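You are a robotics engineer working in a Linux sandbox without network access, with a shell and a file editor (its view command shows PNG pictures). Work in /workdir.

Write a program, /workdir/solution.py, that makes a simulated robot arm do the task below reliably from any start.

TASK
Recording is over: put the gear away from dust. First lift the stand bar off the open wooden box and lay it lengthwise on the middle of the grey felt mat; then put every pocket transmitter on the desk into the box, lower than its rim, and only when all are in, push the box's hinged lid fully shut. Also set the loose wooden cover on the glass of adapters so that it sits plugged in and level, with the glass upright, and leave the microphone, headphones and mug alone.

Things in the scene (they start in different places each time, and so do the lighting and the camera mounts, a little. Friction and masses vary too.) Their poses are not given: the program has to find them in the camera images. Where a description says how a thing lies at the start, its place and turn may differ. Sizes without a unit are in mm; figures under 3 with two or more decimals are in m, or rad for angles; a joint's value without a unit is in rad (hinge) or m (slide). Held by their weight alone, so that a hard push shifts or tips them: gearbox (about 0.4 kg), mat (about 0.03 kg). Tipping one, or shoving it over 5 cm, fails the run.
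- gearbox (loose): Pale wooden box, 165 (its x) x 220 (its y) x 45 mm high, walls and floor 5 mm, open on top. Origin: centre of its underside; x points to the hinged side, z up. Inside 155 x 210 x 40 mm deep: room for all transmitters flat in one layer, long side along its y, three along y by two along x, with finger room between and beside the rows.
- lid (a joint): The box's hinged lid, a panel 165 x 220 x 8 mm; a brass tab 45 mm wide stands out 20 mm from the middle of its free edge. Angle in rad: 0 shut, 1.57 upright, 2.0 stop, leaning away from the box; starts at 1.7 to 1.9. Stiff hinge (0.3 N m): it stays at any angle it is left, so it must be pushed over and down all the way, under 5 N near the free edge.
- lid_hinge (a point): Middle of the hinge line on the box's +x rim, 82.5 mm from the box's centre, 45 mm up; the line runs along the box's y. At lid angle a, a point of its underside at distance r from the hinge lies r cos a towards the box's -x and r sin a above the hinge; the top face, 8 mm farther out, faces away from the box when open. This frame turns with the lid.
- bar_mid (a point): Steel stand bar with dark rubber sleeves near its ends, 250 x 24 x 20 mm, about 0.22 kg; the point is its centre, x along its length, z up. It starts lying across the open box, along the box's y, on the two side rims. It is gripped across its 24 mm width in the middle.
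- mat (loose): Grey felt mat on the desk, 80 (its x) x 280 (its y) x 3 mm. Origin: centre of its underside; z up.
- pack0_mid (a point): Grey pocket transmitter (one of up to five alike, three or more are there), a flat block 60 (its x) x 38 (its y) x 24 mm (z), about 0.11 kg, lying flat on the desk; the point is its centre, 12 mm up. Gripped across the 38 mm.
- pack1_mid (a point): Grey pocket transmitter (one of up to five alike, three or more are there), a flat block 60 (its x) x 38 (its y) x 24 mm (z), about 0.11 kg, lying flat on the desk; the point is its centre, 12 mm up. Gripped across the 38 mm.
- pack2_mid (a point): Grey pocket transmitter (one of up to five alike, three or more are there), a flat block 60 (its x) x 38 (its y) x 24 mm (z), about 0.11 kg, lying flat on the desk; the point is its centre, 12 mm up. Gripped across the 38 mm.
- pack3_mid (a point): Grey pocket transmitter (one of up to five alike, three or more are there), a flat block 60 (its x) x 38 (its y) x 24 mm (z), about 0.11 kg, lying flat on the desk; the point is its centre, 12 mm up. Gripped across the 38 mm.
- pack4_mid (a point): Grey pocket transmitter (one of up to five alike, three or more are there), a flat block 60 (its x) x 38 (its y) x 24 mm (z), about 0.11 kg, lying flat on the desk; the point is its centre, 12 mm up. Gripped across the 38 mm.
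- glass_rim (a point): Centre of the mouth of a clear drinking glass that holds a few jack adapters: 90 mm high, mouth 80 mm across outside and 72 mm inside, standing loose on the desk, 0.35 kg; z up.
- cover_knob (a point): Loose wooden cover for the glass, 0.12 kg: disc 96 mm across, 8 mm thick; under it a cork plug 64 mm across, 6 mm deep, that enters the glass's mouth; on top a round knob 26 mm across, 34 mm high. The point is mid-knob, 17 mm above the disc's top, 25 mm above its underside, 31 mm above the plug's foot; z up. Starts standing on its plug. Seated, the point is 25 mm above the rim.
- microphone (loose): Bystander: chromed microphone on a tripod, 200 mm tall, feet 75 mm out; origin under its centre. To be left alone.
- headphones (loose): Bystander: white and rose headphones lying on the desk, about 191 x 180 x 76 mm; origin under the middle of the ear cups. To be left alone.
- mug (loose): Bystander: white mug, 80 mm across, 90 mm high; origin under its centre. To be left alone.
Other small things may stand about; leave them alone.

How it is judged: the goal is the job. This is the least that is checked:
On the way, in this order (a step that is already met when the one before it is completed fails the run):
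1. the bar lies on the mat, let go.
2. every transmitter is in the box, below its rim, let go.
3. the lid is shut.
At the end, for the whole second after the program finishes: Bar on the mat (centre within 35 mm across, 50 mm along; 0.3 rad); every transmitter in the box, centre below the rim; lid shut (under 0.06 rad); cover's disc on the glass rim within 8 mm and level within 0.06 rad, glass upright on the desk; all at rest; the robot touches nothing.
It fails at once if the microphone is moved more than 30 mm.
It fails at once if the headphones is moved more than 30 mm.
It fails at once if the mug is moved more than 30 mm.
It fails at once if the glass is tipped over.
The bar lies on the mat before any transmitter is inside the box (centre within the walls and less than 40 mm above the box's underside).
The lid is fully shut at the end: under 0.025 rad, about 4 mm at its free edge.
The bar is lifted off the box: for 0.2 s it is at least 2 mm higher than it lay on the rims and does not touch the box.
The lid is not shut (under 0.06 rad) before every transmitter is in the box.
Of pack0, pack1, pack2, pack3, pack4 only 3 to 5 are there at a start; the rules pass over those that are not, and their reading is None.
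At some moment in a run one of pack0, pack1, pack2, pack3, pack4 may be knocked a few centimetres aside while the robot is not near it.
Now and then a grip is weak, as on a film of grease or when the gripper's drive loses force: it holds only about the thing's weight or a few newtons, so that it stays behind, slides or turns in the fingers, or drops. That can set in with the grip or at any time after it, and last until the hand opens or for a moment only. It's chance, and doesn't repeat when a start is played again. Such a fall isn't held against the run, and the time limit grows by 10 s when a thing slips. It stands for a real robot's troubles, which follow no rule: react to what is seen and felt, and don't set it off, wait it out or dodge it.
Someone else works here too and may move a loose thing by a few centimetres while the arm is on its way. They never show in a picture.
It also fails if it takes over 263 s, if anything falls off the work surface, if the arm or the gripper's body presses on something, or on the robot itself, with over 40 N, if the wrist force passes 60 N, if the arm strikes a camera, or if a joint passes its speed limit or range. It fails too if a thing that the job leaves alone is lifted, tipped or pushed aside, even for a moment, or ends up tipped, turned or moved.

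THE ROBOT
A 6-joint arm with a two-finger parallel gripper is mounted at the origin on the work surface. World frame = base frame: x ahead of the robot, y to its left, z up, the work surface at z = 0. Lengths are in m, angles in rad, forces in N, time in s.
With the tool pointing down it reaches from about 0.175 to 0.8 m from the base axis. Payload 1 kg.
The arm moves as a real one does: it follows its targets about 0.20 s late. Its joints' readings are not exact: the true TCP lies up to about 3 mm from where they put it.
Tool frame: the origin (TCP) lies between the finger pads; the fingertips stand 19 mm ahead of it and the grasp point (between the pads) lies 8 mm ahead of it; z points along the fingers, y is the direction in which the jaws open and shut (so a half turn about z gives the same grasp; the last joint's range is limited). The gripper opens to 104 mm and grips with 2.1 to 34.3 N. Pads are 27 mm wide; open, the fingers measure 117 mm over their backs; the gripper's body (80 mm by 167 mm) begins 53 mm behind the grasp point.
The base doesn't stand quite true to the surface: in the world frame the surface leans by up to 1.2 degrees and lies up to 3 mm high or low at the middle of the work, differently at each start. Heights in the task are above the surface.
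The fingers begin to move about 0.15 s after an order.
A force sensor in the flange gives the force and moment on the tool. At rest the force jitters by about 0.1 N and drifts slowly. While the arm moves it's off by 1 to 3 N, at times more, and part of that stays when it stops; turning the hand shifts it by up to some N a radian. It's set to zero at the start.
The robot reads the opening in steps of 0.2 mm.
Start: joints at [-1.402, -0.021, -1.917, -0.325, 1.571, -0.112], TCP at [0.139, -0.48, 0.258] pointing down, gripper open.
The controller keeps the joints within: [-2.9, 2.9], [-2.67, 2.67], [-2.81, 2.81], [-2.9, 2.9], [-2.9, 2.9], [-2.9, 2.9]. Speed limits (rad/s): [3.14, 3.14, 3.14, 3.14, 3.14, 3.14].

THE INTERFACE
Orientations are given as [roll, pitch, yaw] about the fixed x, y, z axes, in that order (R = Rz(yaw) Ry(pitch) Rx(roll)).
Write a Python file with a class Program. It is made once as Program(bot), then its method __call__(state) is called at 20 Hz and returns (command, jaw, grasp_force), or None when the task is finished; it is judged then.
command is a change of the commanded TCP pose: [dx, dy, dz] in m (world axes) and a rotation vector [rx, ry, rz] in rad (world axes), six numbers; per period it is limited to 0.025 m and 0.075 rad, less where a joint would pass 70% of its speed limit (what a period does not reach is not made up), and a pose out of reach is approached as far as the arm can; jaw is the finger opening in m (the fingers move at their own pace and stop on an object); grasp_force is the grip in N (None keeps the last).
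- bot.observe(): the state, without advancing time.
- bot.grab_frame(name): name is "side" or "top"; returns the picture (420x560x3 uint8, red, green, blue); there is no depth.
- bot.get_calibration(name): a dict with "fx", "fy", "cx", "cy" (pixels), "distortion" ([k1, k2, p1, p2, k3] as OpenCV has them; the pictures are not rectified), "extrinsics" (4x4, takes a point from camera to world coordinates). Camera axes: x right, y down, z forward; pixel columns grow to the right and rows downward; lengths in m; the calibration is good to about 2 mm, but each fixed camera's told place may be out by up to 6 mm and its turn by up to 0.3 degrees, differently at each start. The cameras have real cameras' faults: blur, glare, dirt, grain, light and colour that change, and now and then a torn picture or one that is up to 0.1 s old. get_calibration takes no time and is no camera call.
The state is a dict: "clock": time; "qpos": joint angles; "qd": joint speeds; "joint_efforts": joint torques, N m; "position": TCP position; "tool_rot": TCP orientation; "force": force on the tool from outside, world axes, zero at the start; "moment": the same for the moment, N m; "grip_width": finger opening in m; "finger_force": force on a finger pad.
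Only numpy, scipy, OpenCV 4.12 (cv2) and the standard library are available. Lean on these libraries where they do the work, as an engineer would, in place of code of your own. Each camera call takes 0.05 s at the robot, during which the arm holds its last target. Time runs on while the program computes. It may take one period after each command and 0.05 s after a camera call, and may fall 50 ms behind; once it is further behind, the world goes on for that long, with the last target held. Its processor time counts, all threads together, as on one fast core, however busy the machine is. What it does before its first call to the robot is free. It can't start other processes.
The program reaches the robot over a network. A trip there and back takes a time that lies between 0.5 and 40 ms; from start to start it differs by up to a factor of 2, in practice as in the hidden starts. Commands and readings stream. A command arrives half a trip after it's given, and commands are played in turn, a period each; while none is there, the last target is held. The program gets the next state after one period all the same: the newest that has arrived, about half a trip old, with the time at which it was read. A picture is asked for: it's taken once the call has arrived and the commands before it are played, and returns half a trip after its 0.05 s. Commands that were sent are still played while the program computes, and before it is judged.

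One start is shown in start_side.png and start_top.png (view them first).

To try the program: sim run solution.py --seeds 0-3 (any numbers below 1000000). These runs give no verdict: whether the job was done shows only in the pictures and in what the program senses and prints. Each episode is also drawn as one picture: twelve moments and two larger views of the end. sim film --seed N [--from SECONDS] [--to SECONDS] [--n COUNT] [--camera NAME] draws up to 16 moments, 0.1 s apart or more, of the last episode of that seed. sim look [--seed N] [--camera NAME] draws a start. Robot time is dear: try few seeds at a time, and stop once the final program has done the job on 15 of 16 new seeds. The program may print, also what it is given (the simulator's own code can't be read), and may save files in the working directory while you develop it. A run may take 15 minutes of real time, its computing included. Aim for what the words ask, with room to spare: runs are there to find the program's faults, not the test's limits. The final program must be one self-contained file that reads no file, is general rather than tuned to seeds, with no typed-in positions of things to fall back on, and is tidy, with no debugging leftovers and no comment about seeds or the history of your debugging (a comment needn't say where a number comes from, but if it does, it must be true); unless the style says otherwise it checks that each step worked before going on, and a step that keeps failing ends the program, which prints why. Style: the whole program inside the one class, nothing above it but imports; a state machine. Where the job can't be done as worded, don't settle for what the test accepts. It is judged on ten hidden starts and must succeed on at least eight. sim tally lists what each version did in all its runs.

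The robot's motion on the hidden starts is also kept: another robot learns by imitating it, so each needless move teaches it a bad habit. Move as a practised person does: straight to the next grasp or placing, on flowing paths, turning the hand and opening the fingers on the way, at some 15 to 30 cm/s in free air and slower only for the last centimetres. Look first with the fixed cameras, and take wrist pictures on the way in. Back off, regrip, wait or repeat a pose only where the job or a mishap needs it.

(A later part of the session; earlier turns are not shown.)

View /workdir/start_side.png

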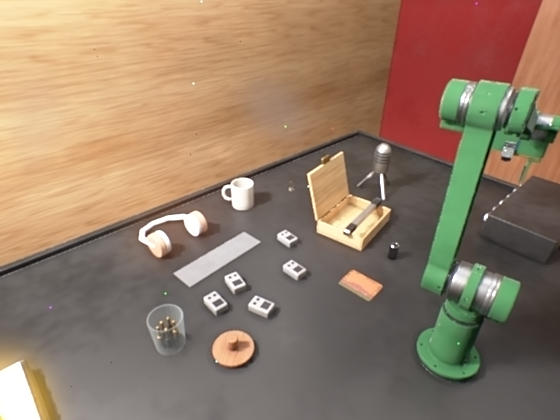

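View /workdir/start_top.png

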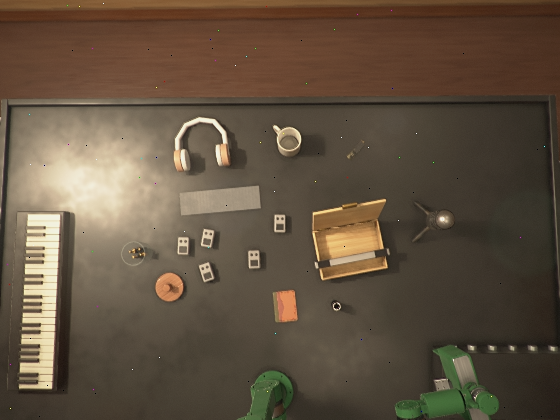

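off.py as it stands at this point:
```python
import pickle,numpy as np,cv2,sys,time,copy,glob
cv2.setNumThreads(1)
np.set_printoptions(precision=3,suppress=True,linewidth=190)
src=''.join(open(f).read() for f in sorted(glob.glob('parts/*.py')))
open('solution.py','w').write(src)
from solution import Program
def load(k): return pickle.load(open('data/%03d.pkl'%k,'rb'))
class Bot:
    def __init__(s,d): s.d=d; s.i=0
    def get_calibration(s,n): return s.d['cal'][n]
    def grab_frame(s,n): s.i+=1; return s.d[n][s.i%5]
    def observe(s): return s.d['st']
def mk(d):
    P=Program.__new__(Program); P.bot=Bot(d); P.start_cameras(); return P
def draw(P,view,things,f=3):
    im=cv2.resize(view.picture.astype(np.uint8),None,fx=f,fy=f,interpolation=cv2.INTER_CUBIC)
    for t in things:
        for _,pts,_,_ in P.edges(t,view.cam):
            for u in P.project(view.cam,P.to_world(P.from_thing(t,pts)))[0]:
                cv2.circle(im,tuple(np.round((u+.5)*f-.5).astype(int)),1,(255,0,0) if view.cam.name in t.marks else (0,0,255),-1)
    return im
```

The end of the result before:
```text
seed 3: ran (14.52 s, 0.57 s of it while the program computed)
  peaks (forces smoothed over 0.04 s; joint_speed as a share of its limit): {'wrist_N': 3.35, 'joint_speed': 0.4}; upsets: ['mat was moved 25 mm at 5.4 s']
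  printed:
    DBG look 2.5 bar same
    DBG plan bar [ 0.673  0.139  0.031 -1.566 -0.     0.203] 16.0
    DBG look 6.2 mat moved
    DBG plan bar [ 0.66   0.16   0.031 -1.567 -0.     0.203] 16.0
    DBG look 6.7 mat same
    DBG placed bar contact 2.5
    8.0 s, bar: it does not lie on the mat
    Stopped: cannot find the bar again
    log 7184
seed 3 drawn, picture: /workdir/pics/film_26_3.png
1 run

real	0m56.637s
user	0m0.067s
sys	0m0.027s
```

```bash
cd /workdir; cat > lg.py <<'E'
from off import *
def rl(tag):
    D=pickle.load(open(f'logs/{tag}.pkl','rb'))
    return D
def at(D,i):
    "program state and views at frame index list"
    P=Program(Bot(dict(cal=D['cal']))); P.start_cameras(); f=D['frames'][i[-1]]; P.set_calibration(f[3]); T=copy.deepcopy(f[4])
    if len(T)>=5: P.box,P.mat,P.bar,P.glass,P.cover=T[:5]; P.packs=T[5:]
    P.state=f[1]
    return P,[P.new_view(P.cameras[D['frames'][k][0]],D['frames'][k][2].astype(np.float32),D['frames'][k][1]) for k in i]
def sheet(D,idx,name='s',f=2,cols=3):
    ims=[]
    for i in idx:
        P,(v,)=at(D,[i]); v.picture=v.picture*np.where(v.free,1,.7)[...,None]
        im=draw(P,v,[t for t in P.things() if t],f)[110*f:370*f,100*f:430*f].copy()
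        cv2.putText(im,'%d %.1f'%(i,P.state['clock']),(5,20),0,.7,(255,255,0),2); ims.append(im)
    while len(ims)%cols: ims.append(ims[0]*0)
    cv2.imwrite(f'pics/{name}.png',np.vstack([np.hstack(ims[k:k+cols]) for k in range(0,len(ims),cols)])[...,::-1])
def trace(D,a,b):
    for st,c,tg,dt,job,held in D['log']:
        if a<=st['clock']<=b: print('%.2f'%st['clock'],(tg*1000).round(1),(st['position']*1000).round(1),st['force'].round(1),'w %.1f ff %.1f'%(st['grip_width']*1000,st['finger_force']),c and round(c[1],3),'cpu %.0f'%(dt*1000))
def frames(D): print([(i,f[0][0],round(f[1]['clock'],1)) for i,f in enumerate(D['frames'])])
E
python3 - <<'E'
from lg import *
D=rl('7184');frames(D);trace(D,0,9);sheet(D,[4,5,6,7,12,13,14,15,22])
E
```

View /workdir/pics/s.png

```text
[(0, 't', 0.1), (1, 't', 0.1), (2, 's', 0.2), (3, 's', 0.3), (4, 't', 2.6), (5, 's', 2.6), (6, 't', 4.5), (7, 's', 4.5), (8, 't', 6.2), (9, 's', 6.3), (10, 't', 6.4), (11, 's', 6.4), (12, 't', 6.8), (13, 's', 6.9), (14, 't', 8.1), (15, 's', 8.2), (16, 't', 9.4), (17, 't', 9.4), (18, 's', 9.5), (19, 's', 9.6), (20, 't', 12.6), (21, 't', 12.7), (22, 't', 12.7), (23, 's', 12.8), (24, 's', 12.9), (25, 's', 12.9)]
0.00 [ 139.6 -478.1  254.2] [ 139.6 -478.1  254.1] [0. 0. 0.] w 103.8 ff 0.0 0.104 cpu 915
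0.54 [ 141.4 -476.8  254.3] [ 139.6 -478.1  254.1] [-0.2 -0.3 -0.1] w 103.8 ff 0.0 0.104 cpu 30
0.59 [ 145.  -474.1  254.6] [ 139.6 -478.1  254.1] [-0.3 -0.3  0.1] w 103.8 ff 0.0 0.104 cpu 1
0.64 [ 150.4 -470.1  255.1] [ 139.6 -478.1  254.2] [-0.1 -0.4 -0. ] w 103.8 ff 0.0 0.056 cpu 0
0.69 [ 157.6 -464.7  255.7] [ 139.8 -478.   254.2] [-0.2 -0.6 -0.2] w 103.8 ff 0.0 0.056 cpu 0
0.74 [ 166.7 -458.1  256.3] [ 140.6 -477.7  255.1] [-0.2 -0.5 -0.4] w 103.8 ff 0.0 0.056 cpu 0
0.79 [ 177.5 -450.   257.1] [ 141.7 -476.7  256.1] [-1.7 -0.5 -0.9] w 103.8 ff 0.0 0.056 cpu 0
0.84 [ 189.  -441.5  257.8] [ 145.6 -474.1  257. ] [-0.5  0.3 -0.9] w 100.5 ff 0.0 0.056 cpu 0
0.89 [ 200.8 -432.8  258.4] [ 151.3 -470.2  257.8] [-0.7  0.5 -0.6] w 90.1 ff 0.0 0.056 cpu 0
0.94 [ 212.9 -423.8  258.9] [ 158.7 -465.1  258.5] [-0.9 -1.  -0.3] w 77.3 ff 0.0 0.056 cpu 0
0.99 [ 224.4 -415.3  259.3] [ 167.4 -458.9  259.1] [-0.1 -0.6 -0.7] w 64.5 ff 0.0 0.056 cpu 0
1.04 [ 236.6 -406.3  259.6] [ 177.2 -451.9  259.8] [-0.8  0.2 -1.2] w 59.0 ff 0.0 0.056 cpu 0
1.09 [ 248.2 -397.7  259.8] [ 187.8 -444.4  260.4] [ 0.6 -1.  -1.1] w 57.1 ff 0.0 0.056 cpu 2
1.14 [ 260.7 -388.4  259.8] [ 198.8 -436.5  261. ] [-0.4 -0.5 -1. ] w 56.4 ff 0.0 0.056 cpu 1
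1.19 [ 272.7 -379.6  259.7] [ 210.4 -428.2  261.5] [-0.4 -1.2 -0.7] w 56.2 ff 0.0 0.056 cpu 0
1.24 [ 284.2 -371.1  259.5] [ 222.3 -419.6  261.9] [-0.1 -0.1  1.2] w 55.9 ff 0.0 0.056 cpu 0
1.29 [ 296.8 -361.7  259. ] [ 234.6 -410.7  262.2] [-0.3 -0.7 -0.4] w 55.9 ff 0.0 0.056 cpu 0
1.34 [ 309.  -352.8  258.4] [ 247.4 -401.5  262.3] [ 0.4 -0.7  1.2] w 55.9 ff 0.0 0.056 cpu 0
1.39 [ 320.7 -344.1  257.7] [ 259.4 -392.6  262.3] [-0.9 -0.6  0.9] w 55.9 ff 0.0 0.056 cpu 0
1.44 [ 332.1 -335.7  256.7] [ 270.9 -383.8  262.1] [ 0.5 -0.7  0.5] w 55.9 ff 0.0 0.056 cpu 0
1.49 [ 344.7 -326.4  255.4] [ 283.1 -374.8  261.7] [ 0.  -0.7 -1.5] w 55.9 ff 0.0 0.056 cpu 0
1.54 [ 356.8 -317.5  253.8] [ 295.2 -365.7  261.7] [-0.4 -2.6 -1.4] w 55.9 ff 0.0 0.056 cpu 1
1.59 [ 368.5 -308.8  252. ] [ 307.  -356.9  261.5] [-0.8 -2.2  1.5] w 55.9 ff 0.0 0.056 cpu 0
1.64 [ 379.8 -300.5  250. ] [ 318.7 -347.6  260.2] [-0.9 -0.7  0.2] w 55.9 ff 0.0 0.056 cpu 0
1.69 [ 392.2 -291.3  247.4] [ 330.4 -338.4  258.5] [1.3 0.3 0.9] w 55.9 ff 0.0 0.056 cpu 0
1.74 [ 404.  -282.6  244.5] [ 342.2 -329.4  257. ] [ 1.1 -2.2  0.8] w 55.9 ff 0.0 0.056 cpu 2
1.79 [ 415.4 -274.2  241.2] [ 353.9 -320.7  255.5] [ 0.8 -2.   0.4] w 55.9 ff 0.0 0.056 cpu 0
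1.84 [ 426.3 -266.2  237.5] [ 365.7 -312.   253.7] [ 0.1 -3.   0.1] w 55.9 ff 0.0 0.056 cpu 0
1.89 [ 438.  -257.6  233. ] [ 377.5 -303.2  251.6] [ 0.5 -1.5 -1.8] w 55.9 ff 0.0 0.056 cpu 1
1.94 [ 449.  -249.6  228. ] [ 389.2 -294.6  249.1] [ 1.  -2.7 -0.2] w 55.9 ff 0.0 0.056 cpu 0
1.99 [ 460.5 -241.2  221.8] [ 400.7 -286.1  246.3] [-0.1 -0.   0.1] w 55.9 ff 0.0 0.056 cpu 0
2.04 [ 471.1 -233.4  215.1] [ 412.1 -277.6  243. ] [-1.4 -1.3  0.4] w 55.9 ff 0.0 0.056 cpu 0
2.09 [ 481.6 -225.7  206.9] [ 423.5 -269.3  239.2] [-0.4 -1.3  0.5] w 55.9 ff 0.0 0.056 cpu 0
2.14 [ 491.1 -218.9  198.1] [ 434.8 -261.   234.7] [-0.8 -1.2  0.6] w 55.9 ff 0.0 0.056 cpu 0
2.19 [ 500.  -212.4  187.6] [ 446.  -252.8  229.5] [-0.2 -0.1 -1. ] w 55.9 ff 0.0 0.056 cpu 0
2.24 [ 507.4 -207.1  176.7] [ 456.9 -244.8  223.5] [ 0.6 -0.8  0.7] w 55.9 ff 0.0 0.056 cpu 0
2.29 [ 514.  -202.4  164.1] [ 467.5 -237.1  216.6] [ 1.  -0.8  0.6] w 55.9 ff 0.0 0.056 cpu 1
2.34 [ 518.7 -199.1  151.4] [ 477.5 -229.8  208.6] [ 0.6 -0.3 -0.3] w 55.9 ff 0.0 0.056 cpu 0
2.39 [ 522.2 -196.7  138.6] [ 486.8 -223.   199.7] [-1.2 -0.7  2.2] w 55.9 ff 0.0 0.056 cpu 0
2.44 [ 524.2 -195.4  127.4] [ 495.2 -216.9  189.7] [-0.1 -1.8  1. ] w 55.9 ff 0.0 0.056 cpu 0
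2.49 [ 525.2 -194.7  117.8] [ 502.5 -211.5  178.8] [-0.7 -1.1 -0.6] w 55.9 ff 0.0 0.056 cpu 110
2.68 [ 525.6 -194.5  109.5] [ 518.8 -199.4  143.1] [ 0.3 -0.7 -1.4] w 55.9 ff 0.0 0.056 cpu 0
2.73 [ 525.8 -194.5  102.5] [ 520.8 -198.4  138.6] [ 0.9 -0.4  0.6] w 55.9 ff 0.0 0.056 cpu 0
2.78 [ 525.9 -194.5   96.5] [ 522.5 -197.8  133.7] [ 0.3 -1.4  0.4] w 55.9 ff 0.0 0.056 cpu 1
2.83 [ 526.  -194.5   91.5] [ 523.5 -197.3  127.7] [ 0.4 -0.4  0.8] w 55.9 ff 0.0 0.056 cpu 0
2.88 [ 526.1 -194.5   87.2] [ 524.1 -196.8  121.2] [-0.  -1.4 -0.1] w 55.9 ff 0.0 0.056 cpu 0
2.93 [ 526.1 -194.5   83.5] [ 524.5 -196.5  114.7] [ 0.3 -0.6 -0.2] w 55.9 ff 0.0 0.056 cpu 0
2.98 [ 526.2 -194.5   80.4] [ 524.8 -196.3  108.6] [ 0.3 -1.  -0.1] w 55.9 ff 0.0 0.056 cpu 0
3.03 [ 526.2 -194.5   77.7] [ 525.  -196.2  103. ] [ 0.  -1.  -0.3] w 55.9 ff 0.0 0.056 cpu 0
3.08 [ 526.2 -194.5   75.5] [ 525.2 -196.2   98. ] [-0.8 -0.7 -0.6] w 55.9 ff 0.0 0.056 cpu 0
3.13 [ 526.3 -194.5   73.6] [ 525.2 -196.3   93.5] [-0.2 -0.9 -0.1] w 55.9 ff 0.0 0.056 cpu 0
3.18 [ 526.3 -194.5   71.9] [ 525.3 -196.4   89.5] [ 0.3 -0.6 -0.2] w 55.9 ff 0.0 0.056 cpu 0
3.23 [ 526.3 -194.5   71.1] [ 525.3 -196.5   86.1] [ 0.  -1.3 -0.2] w 55.9 ff 0.0 0.056 cpu 0
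3.28 [ 526.3 -194.5   71.1] [ 525.3 -196.7   83.2] [ 0.7 -0.7 -0. ] w 55.9 ff 0.0 0.056 cpu 0
3.33 [ 526.3 -194.5   71.1] [ 525.2 -196.7   80.6] [ 0.5 -1.2  0.1] w 55.9 ff 0.0 0.056 cpu 0
3.38 [ 526.3 -194.5   71.1] [ 525.2 -196.8   78.6] [-0.2 -1.  -0.1] w 55.9 ff 0.0 0.056 cpu 0
3.43 [ 526.3 -194.5   71.1] [ 525.2 -196.8   77.2] [-0.2 -0.8  0.2] w 55.9 ff 0.0 0.056 cpu 0
3.48 [ 526.3 -194.5   71.1] [ 525.3 -196.7   76.3] [ 0.8 -0.7 -0. ] w 55.9 ff 0.0 0.056 cpu 0
3.53 [ 526.3 -194.5   71.1] [ 525.3 -196.7   75.7] [ 0.4 -0.9  0.1] w 55.9 ff 0.0 0.056 cpu 0
3.58 [ 526.3 -194.5   71.1] [ 525.4 -196.7   75.3] [-0.1 -0.5 -0.1] w 55.9 ff 0.0 0.056 cpu 0
3.63 [ 526.3 -194.5   71.1] [ 525.4 -196.7   75. ] [ 0.5 -0.9 -0.4] w 55.9 ff 0.0 0.056 cpu 0
3.68 [ 526.3 -194.5   71.1] [ 525.4 -196.6   74.9] [ 0.5 -1.   0.2] w 55.9 ff 0.0 0.056 cpu 0
3.73 [ 526.3 -194.5   71.1] [ 525.4 -196.6   74.8] [ 0.2 -0.9  0.1] w 55.9 ff 0.0 0.056 cpu 0
3.78 [ 526.3 -194.5   71.1] [ 525.4 -196.6   74.7] [-0.2 -0.8  0.3] w 55.9 ff 0.0 0.056 cpu 0
3.83 [ 526.3 -194.5   71.1] [ 525.4 -196.6   74.6] [ 0.1 -0.6 -0. ] w 55.9 ff 0.0 0.056 cpu 0
3.88 [ 526.3 -194.5   71.1] [ 525.4 -196.7   74.6] [ 0.2 -0.6 -0.1] w 55.9 ff 0.0 0.056 cpu 0
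3.93 [ 526.3 -194.5   71.1] [ 525.4 -196.7   74.5] [ 0.2 -0.4  0.1] w 55.9 ff 0.0 0.056 cpu 0
3.98 [ 526.3 -194.5   71.1] [ 525.4 -196.7   74.5] [-0.2 -0.6  0. ] w 55.9 ff 0.0 0.056 cpu 0
4.03 [ 526.3 -194.5   71.1] [ 525.3 -196.8   74.5] [ 0.2 -0.7  0. ] w 55.9 ff 0.0 0.056 cpu 1
4.08 [ 526.3 -194.5   71.1] [ 525.3 -196.8   74.5] [-0.2 -0.5  0. ] w 55.9 ff 0.0 0.056 cpu 0
4.13 [ 526.3 -194.5   71.1] [ 525.4 -196.8   74.3] [ 0.3 -0.8  0.2] w 55.9 ff 0.0 0.056 cpu 0
4.18 [ 526.3 -194.5   71.1] [ 525.6 -196.4   73.6] [ 0.5 -0.3 -0.5] w 55.9 ff 0.0 0.056 cpu 0
4.23 [ 526.3 -194.5   71.1] [ 525.7 -196.    72.8] [ 0.3 -0.7  0.3] w 55.9 ff 0.0 0.056 cpu 0
4.28 [ 526.3 -194.5   71.1] [ 525.7 -195.7   72.1] [ 0.  -0.5  0.2] w 55.9 ff 0.0 0.0 cpu 1
4.33 [ 526.3 -194.5   71.1] [ 525.8 -195.5   71.7] [-0.6 -1.2 -0.3] w 55.9 ff 0.0 0.0 cpu 0
4.38 [ 526.3 -194.5   71.1] [ 525.9 -195.3   71.4] [-0.2 -1.2  0.2] w 55.9 ff 0.0 0.0 cpu 89
4.57 [ 526.3 -194.5   71.1] [ 526.1 -195.1   71.1] [-0.2 -0.7  0.6] w 33.9 ff 0.0 0.0 cpu 0
4.62 [ 526.3 -194.5   71.1] [ 526.2 -195.1   71. ] [ 0.9 -0.8  0.5] w 23.7 ff 25.0 0.0 cpu 0
4.67 [ 526.3 -194.5   73.3] [ 526.2 -194.8   71. ] [ 0.6 -0.2  1.1] w 23.7 ff 25.0 0.0 cpu 56
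4.72 [ 526.2 -194.5   77.8] [ 526.1 -194.8   71. ] [ 0.1 -0.4  0.7] w 23.7 ff 25.0 0.0 cpu 0
4.77 [ 526.1 -194.5   84.6] [ 526.1 -194.8   71. ] [ 0.7 -0.6  0.3] w 23.7 ff 25.0 0.0 cpu 0
4.82 [ 525.8 -193.1   93. ] [ 525.9 -194.7   71. ] [ 0.6 -0.4  0.2] w 23.7 ff 25.0 0.0 cpu 2
4.87 [ 524.7 -182.4   96.3] [ 524.7 -194.2   71.2] [ 0.1 -0.1 -3.3] w 23.7 ff 25.0 0.0 cpu 0
4.92 [ 524.  -169.1   98.2] [ 524.  -193.6   73.3] [ 0.1 -0.7 -4.7] w 23.7 ff 25.0 0.0 cpu 0
4.97 [ 524.1 -154.4   99.6] [ 523.8 -193.2   77.8] [-0.3 -0.7 -4.3] w 23.7 ff 25.0 0.0 cpu 0
5.02 [ 524.8 -140.2  100.7] [ 524.  -192.4   83.9] [ 0.9 -2.6 -3.3] w 23.7 ff 25.0 0.0 cpu 0
5.07 [ 526.  -126.1  101.4] [ 524.4 -186.8   89.2] [ 1.9 -3.2 -2. ] w 23.7 ff 25.0 0.0 cpu 1
5.12 [ 527.9 -112.1  102. ] [ 524.6 -177.3   92.8] [ 1.2 -2.5 -2.6] w 23.7 ff 25.0 0.0 cpu 0
5.17 [530.2 -98.  102.5] [ 524.7 -166.1   95.2] [ 0.7 -1.7 -3.2] w 23.7 ff 25.0 0.0 cpu 0
5.22 [533.2 -83.6 102.8] [ 525.2 -153.9   97.1] [-0.  -2.6 -2.9] w 23.7 ff 25.0 0.0 cpu 0
5.27 [536.7 -69.1 103.1] [ 526.2 -141.    98.5] [ 1.2 -1.8 -3.6] w 23.7 ff 25.0 0.0 cpu 2
5.32 [540.5 -55.6 103.2] [ 527.6 -127.7   99.6] [ 0.8 -2.5 -2.1] w 23.7 ff 25.0 0.0 cpu 0
5.37 [545.  -41.7 103.2] [ 529.4 -114.1  100.4] [ 1.3 -1.  -1.9] w 23.7 ff 25.0 0.0 cpu 0
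5.42 [550.1 -27.6 103. ] [ 531.8 -100.2  101. ] [ 0.1 -0.6 -2.2] w 23.7 ff 25.0 0.0 cpu 0
5.47 [555.4 -14.4 102.8] [534.7 -86.1 101.5] [-0.3 -0.5 -3.9] w 23.7 ff 25.0 0.0 cpu 0
5.52 [561.3  -0.9 102.5] [538.2 -71.9 102.6] [-0.2 -0.9 -3.1] w 23.7 ff 25.0 0.0 cpu 0
5.57 [568.   12.8 102. ] [541.8 -57.4 103. ] [ 1.1 -1.1 -2. ] w 23.7 ff 25.0 0.0 cpu 0
5.62 [574.8  25.4 101.4] [545.5 -42.7 102.4] [ 0.2 -0.9 -3. ] w 23.7 ff 25.0 0.0 cpu 1
5.67 [582.2  38.3 100.6] [550.1 -28.3 102.2] [-0.3 -1.  -1.7] w 23.7 ff 25.0 0.0 cpu 0
5.72 [590.4  51.2  99.6] [555.5 -14.9 102.1] [-0.6  0.4 -1.1] w 23.7 ff 25.0 0.0 cpu 2
5.77 [598.4  63.   98.4] [561.2  -2.2 101.8] [-0.4 -1.2 -1.9] w 23.7 ff 25.0 0.0 cpu 0
5.82 [607.1  74.8  97. ] [567.5  10.8 101.4] [ 0.7 -1.2 -3.1] w 23.7 ff 25.0 0.0 cpu 0
5.87 [616.4  86.4  95.2] [574.3  23.9 100.8] [ 0.   0.5 -2.5] w 23.7 ff 25.0 0.0 cpu 0
5.92 [626.1  97.6  93. ] [581.6  36.7 100.1] [-1.7 -0.1 -2.7] w 23.7 ff 25.0 0.0 cpu 2
5.97 [636.1 108.3  90.2] [589.3  49.1  99.1] [-0.2  0.4 -2. ] w 23.7 ff 25.0 0.0 cpu 0
6.02 [646.3 118.2  86.7] [597.5  61.2  97.9] [-0.4 -1.2 -3.3] w 23.7 ff 25.0 0.0 cpu 0
6.07 [655.  126.1  82.7] [606.1  73.1  96.5] [-0.2 -1.9 -2.3] w 23.7 ff 25.0 0.0 cpu 0
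6.12 [662.4 132.1  78.3] [615.2  84.8  94.6] [ 0.4 -1.9 -2.1] w 23.7 ff 25.0 0.0 cpu 1
6.17 [662.3 132.1  80.5] [624.5  96.1  92.4] [-0.2 -1.2 -2. ] w 23.7 ff 25.0 0.0 cpu 172
6.49 [662.3 132.1  85. ] [657.9 131.3  79.2] [ 0.2 -0.8 -2.6] w 23.7 ff 25.0 0.0 cpu 0
6.54 [662.2 132.1  91.8] [659.2 131.8  79. ] [-0.1 -0.5 -2.6] w 23.7 ff 25.0 0.0 cpu 0
6.59 [661.3 138.9  95.1] [660.1 132.   79.4] [ 0.4 -0.5 -2.3] w 23.7 ff 25.0 0.0 cpu 0
6.64 [660.1 149.6  92.2] [660.8 132.   80.3] [ 0.2 -0.2 -2.6] w 23.7 ff 25.0 0.0 cpu 0
6.69 [659.4 156.6  84.1] [660.7 131.9  81.7] [-0.5 -0.  -3.7] w 23.7 ff 25.0 0.0 cpu 2
6.74 [659.2 159.3  75.4] [661.4 131.8  84.7] [ 0.2 -0.7 -2.8] w 23.7 ff 25.0 0.0 cpu 50
6.93 [659.2 160.1  67.6] [659.7 152.4  87.3] [ 0.3  1.  -2.3] w 23.7 ff 25.0 0.0 cpu 0
6.98 [659.3 160.3  61. ] [659.5 154.9  86.2] [ 0.5 -0.4 -1.9] w 23.7 ff 25.0 0.0 cpu 0
7.03 [659.4 160.3  55.3] [659.8 156.3  83.8] [ 0.4 -1.5 -1.8] w 23.7 ff 25.0 0.0 cpu 0
7.08 [659.4 160.3  50.5] [659.7 158.2  79.4] [ 0.9 -0.5 -1.7] w 23.7 ff 25.0 0.0 cpu 0
7.13 [659.5 160.3  46.5] [659.4 159.2  73.7] [ 1.1 -0.3 -3.6] w 23.7 ff 25.0 0.0 cpu 0
7.18 [659.5 160.3  43. ] [659.3 159.7  67.8] [ 0.3 -0.3 -2.4] w 23.7 ff 25.0 0.0 cpu 1
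7.23 [659.6 160.3  40. ] [659.2 159.9  62. ] [ 0.8 -1.4 -2.5] w 23.7 ff 25.0 0.0 cpu 0
7.28 [659.6 160.3  37.5] [659.  160.   56.7] [ 0.6 -1.2 -2.4] w 23.7 ff 25.0 0.0 cpu 0
7.33 [659.7 160.3  35.4] [659. 160.  52.] [-0.6 -1.1 -1.9] w 23.7 ff 25.0 0.0 cpu 2
7.38 [659.7 160.3  33.6] [659.2 160.   47.9] [-0.  -0.6 -2.5] w 23.7 ff 25.0 0.0 cpu 0
7.43 [659.7 160.3  32.1] [659.3 160.   44.5] [ 0.5 -0.5 -2.9] w 23.7 ff 25.0 0.0 cpu 0
7.48 [659.7 160.3  31.7] [659.4 160.   41.5] [ 0.3 -0.7 -2.5] w 23.7 ff 25.0 0.0 cpu 0
7.53 [659.7 160.3  31.7] [659.5 160.   38.9] [ 1.1 -0.8 -2.4] w 23.7 ff 25.0 0.0 cpu 0
7.58 [659.7 160.3  31.7] [659.6 160.   36.7] [ 0.5 -1.1 -2.4] w 23.7 ff 25.0 0.0 cpu 0
7.63 [659.7 160.   35.1] [659.7 160.   35.1] [-1.4 -0.5  0.9] w 23.7 ff 25.0 0.0 cpu 0
7.68 [659.7 160.   35.1] [660.5 159.9  35.2] [-0.9 -0.2  1.2] w 23.7 ff 25.0 0.044 cpu 0
7.73 [659.7 160.   35.1] [660.8 159.9  35.2] [-0.3 -0.7  1.1] w 23.7 ff 25.0 0.044 cpu 0
7.78 [659.7 160.   35.1] [660.8 159.9  35.2] [-0.2 -0.6  0.6] w 23.7 ff 25.0 0.044 cpu 0
7.83 [659.7 160.   35.1] [660.8 159.9  35.2] [-0.3 -0.6  0.7] w 23.7 ff 25.0 0.044 cpu 0
7.88 [659.7 160.   35.1] [660.7 160.   35.1] [ 1.  -0.8  0.7] w 27.0 ff 0.2 0.044 cpu 0
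7.93 [659.7 160.   35.1] [660.5 160.4  34.8] [ 0.2 -0.4  0.7] w 36.5 ff 0.0 0.044 cpu 0
7.98 [659.7 160.   35.1] [660.4 160.2  34.7] [-0.2 -0.7  0.2] w 41.2 ff 0.0 0.044 cpu 0
8.03 [659.6 160.   37.4] [660.4 160.3  34.6] [ 0.2 -1.1  0.5] w 42.9 ff 0.0 0.044 cpu 358
8.30 [659.6 160.   41.9] [660.1 160.1  35.2] [ 0.1 -0.7  0.4] w 43.6 ff 0.0 0.044 cpu 0
8.35 [659.5 160.   48.6] [659.9 160.   35.2] [ 0.6 -0.8 -0.1] w 43.6 ff 0.0 0.044 cpu 0
8.40 [659.4 160.   57.6] [659.7 159.9  35.8] [ 0.2 -1.4  0. ] w 43.6 ff 0.0 0.044 cpu 0
8.45 [659.2 160.1  67.1] [659.4 159.9  37.4] [ 0.  -0.7 -0.6] w 43.6 ff 0.0 0.044 cpu 0
8.50 [659.1 160.1  75.1] [659.3 159.8  40.6] [ 0.2 -0.8 -0.7] w 43.6 ff 0.0 0.044 cpu 0
8.55 [659.  160.1  82. ] [659.3 159.7  45.6] [ 0.6 -1.  -1. ] w 43.6 ff 0.0 0.044 cpu 0
8.60 [659.  160.1  87.8] [659.5 159.6  52.1] [ 0.4 -0.4 -0.1] w 43.6 ff 0.0 0.044 cpu 0
8.65 [658.9 160.1  92.7] [659.8 159.5  59.5] [ 0.7 -0.1  0.5] w 43.6 ff 0.0 0.044 cpu 1
8.70 [658.8 160.1  96.9] [659.8 159.4  66.9] [ 0.3 -0.5 -0.1] w 43.6 ff 0.0 0.044 cpu 0
8.75 [658.8 160.1 100.5] [659.7 159.3  73.7] [ 0.2 -0.6 -0.5] w 43.6 ff 0.0 0.044 cpu 0
8.80 [658.8 160.1 103.5] [659.4 159.2  79.8] [-0.2 -0.5  0. ] w 43.6 ff 0.0 0.044 cpu 0
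8.85 [658.7 160.1 106.1] [659.1 159.2  85.1] [ 0.  -0.7 -0.2] w 43.6 ff 0.0 0.044 cpu 0
8.90 [658.7 160.1 108.3] [658.7 159.2  89.7] [ 0.3 -1.1 -0.7] w 43.6 ff 0.0 0.044 cpu 0
8.95 [658.7 160.1 110.2] [658.4 159.3  93.8] [ 0.4 -0.7  0.1] w 43.6 ff 0.0 0.044 cpu 0
9.00 [658.6 160.1 111.8] [658.4 159.5  97.6] [ 1.  -1.2 -0.4] w 43.6 ff 0.0 0.044 cpu 0
```

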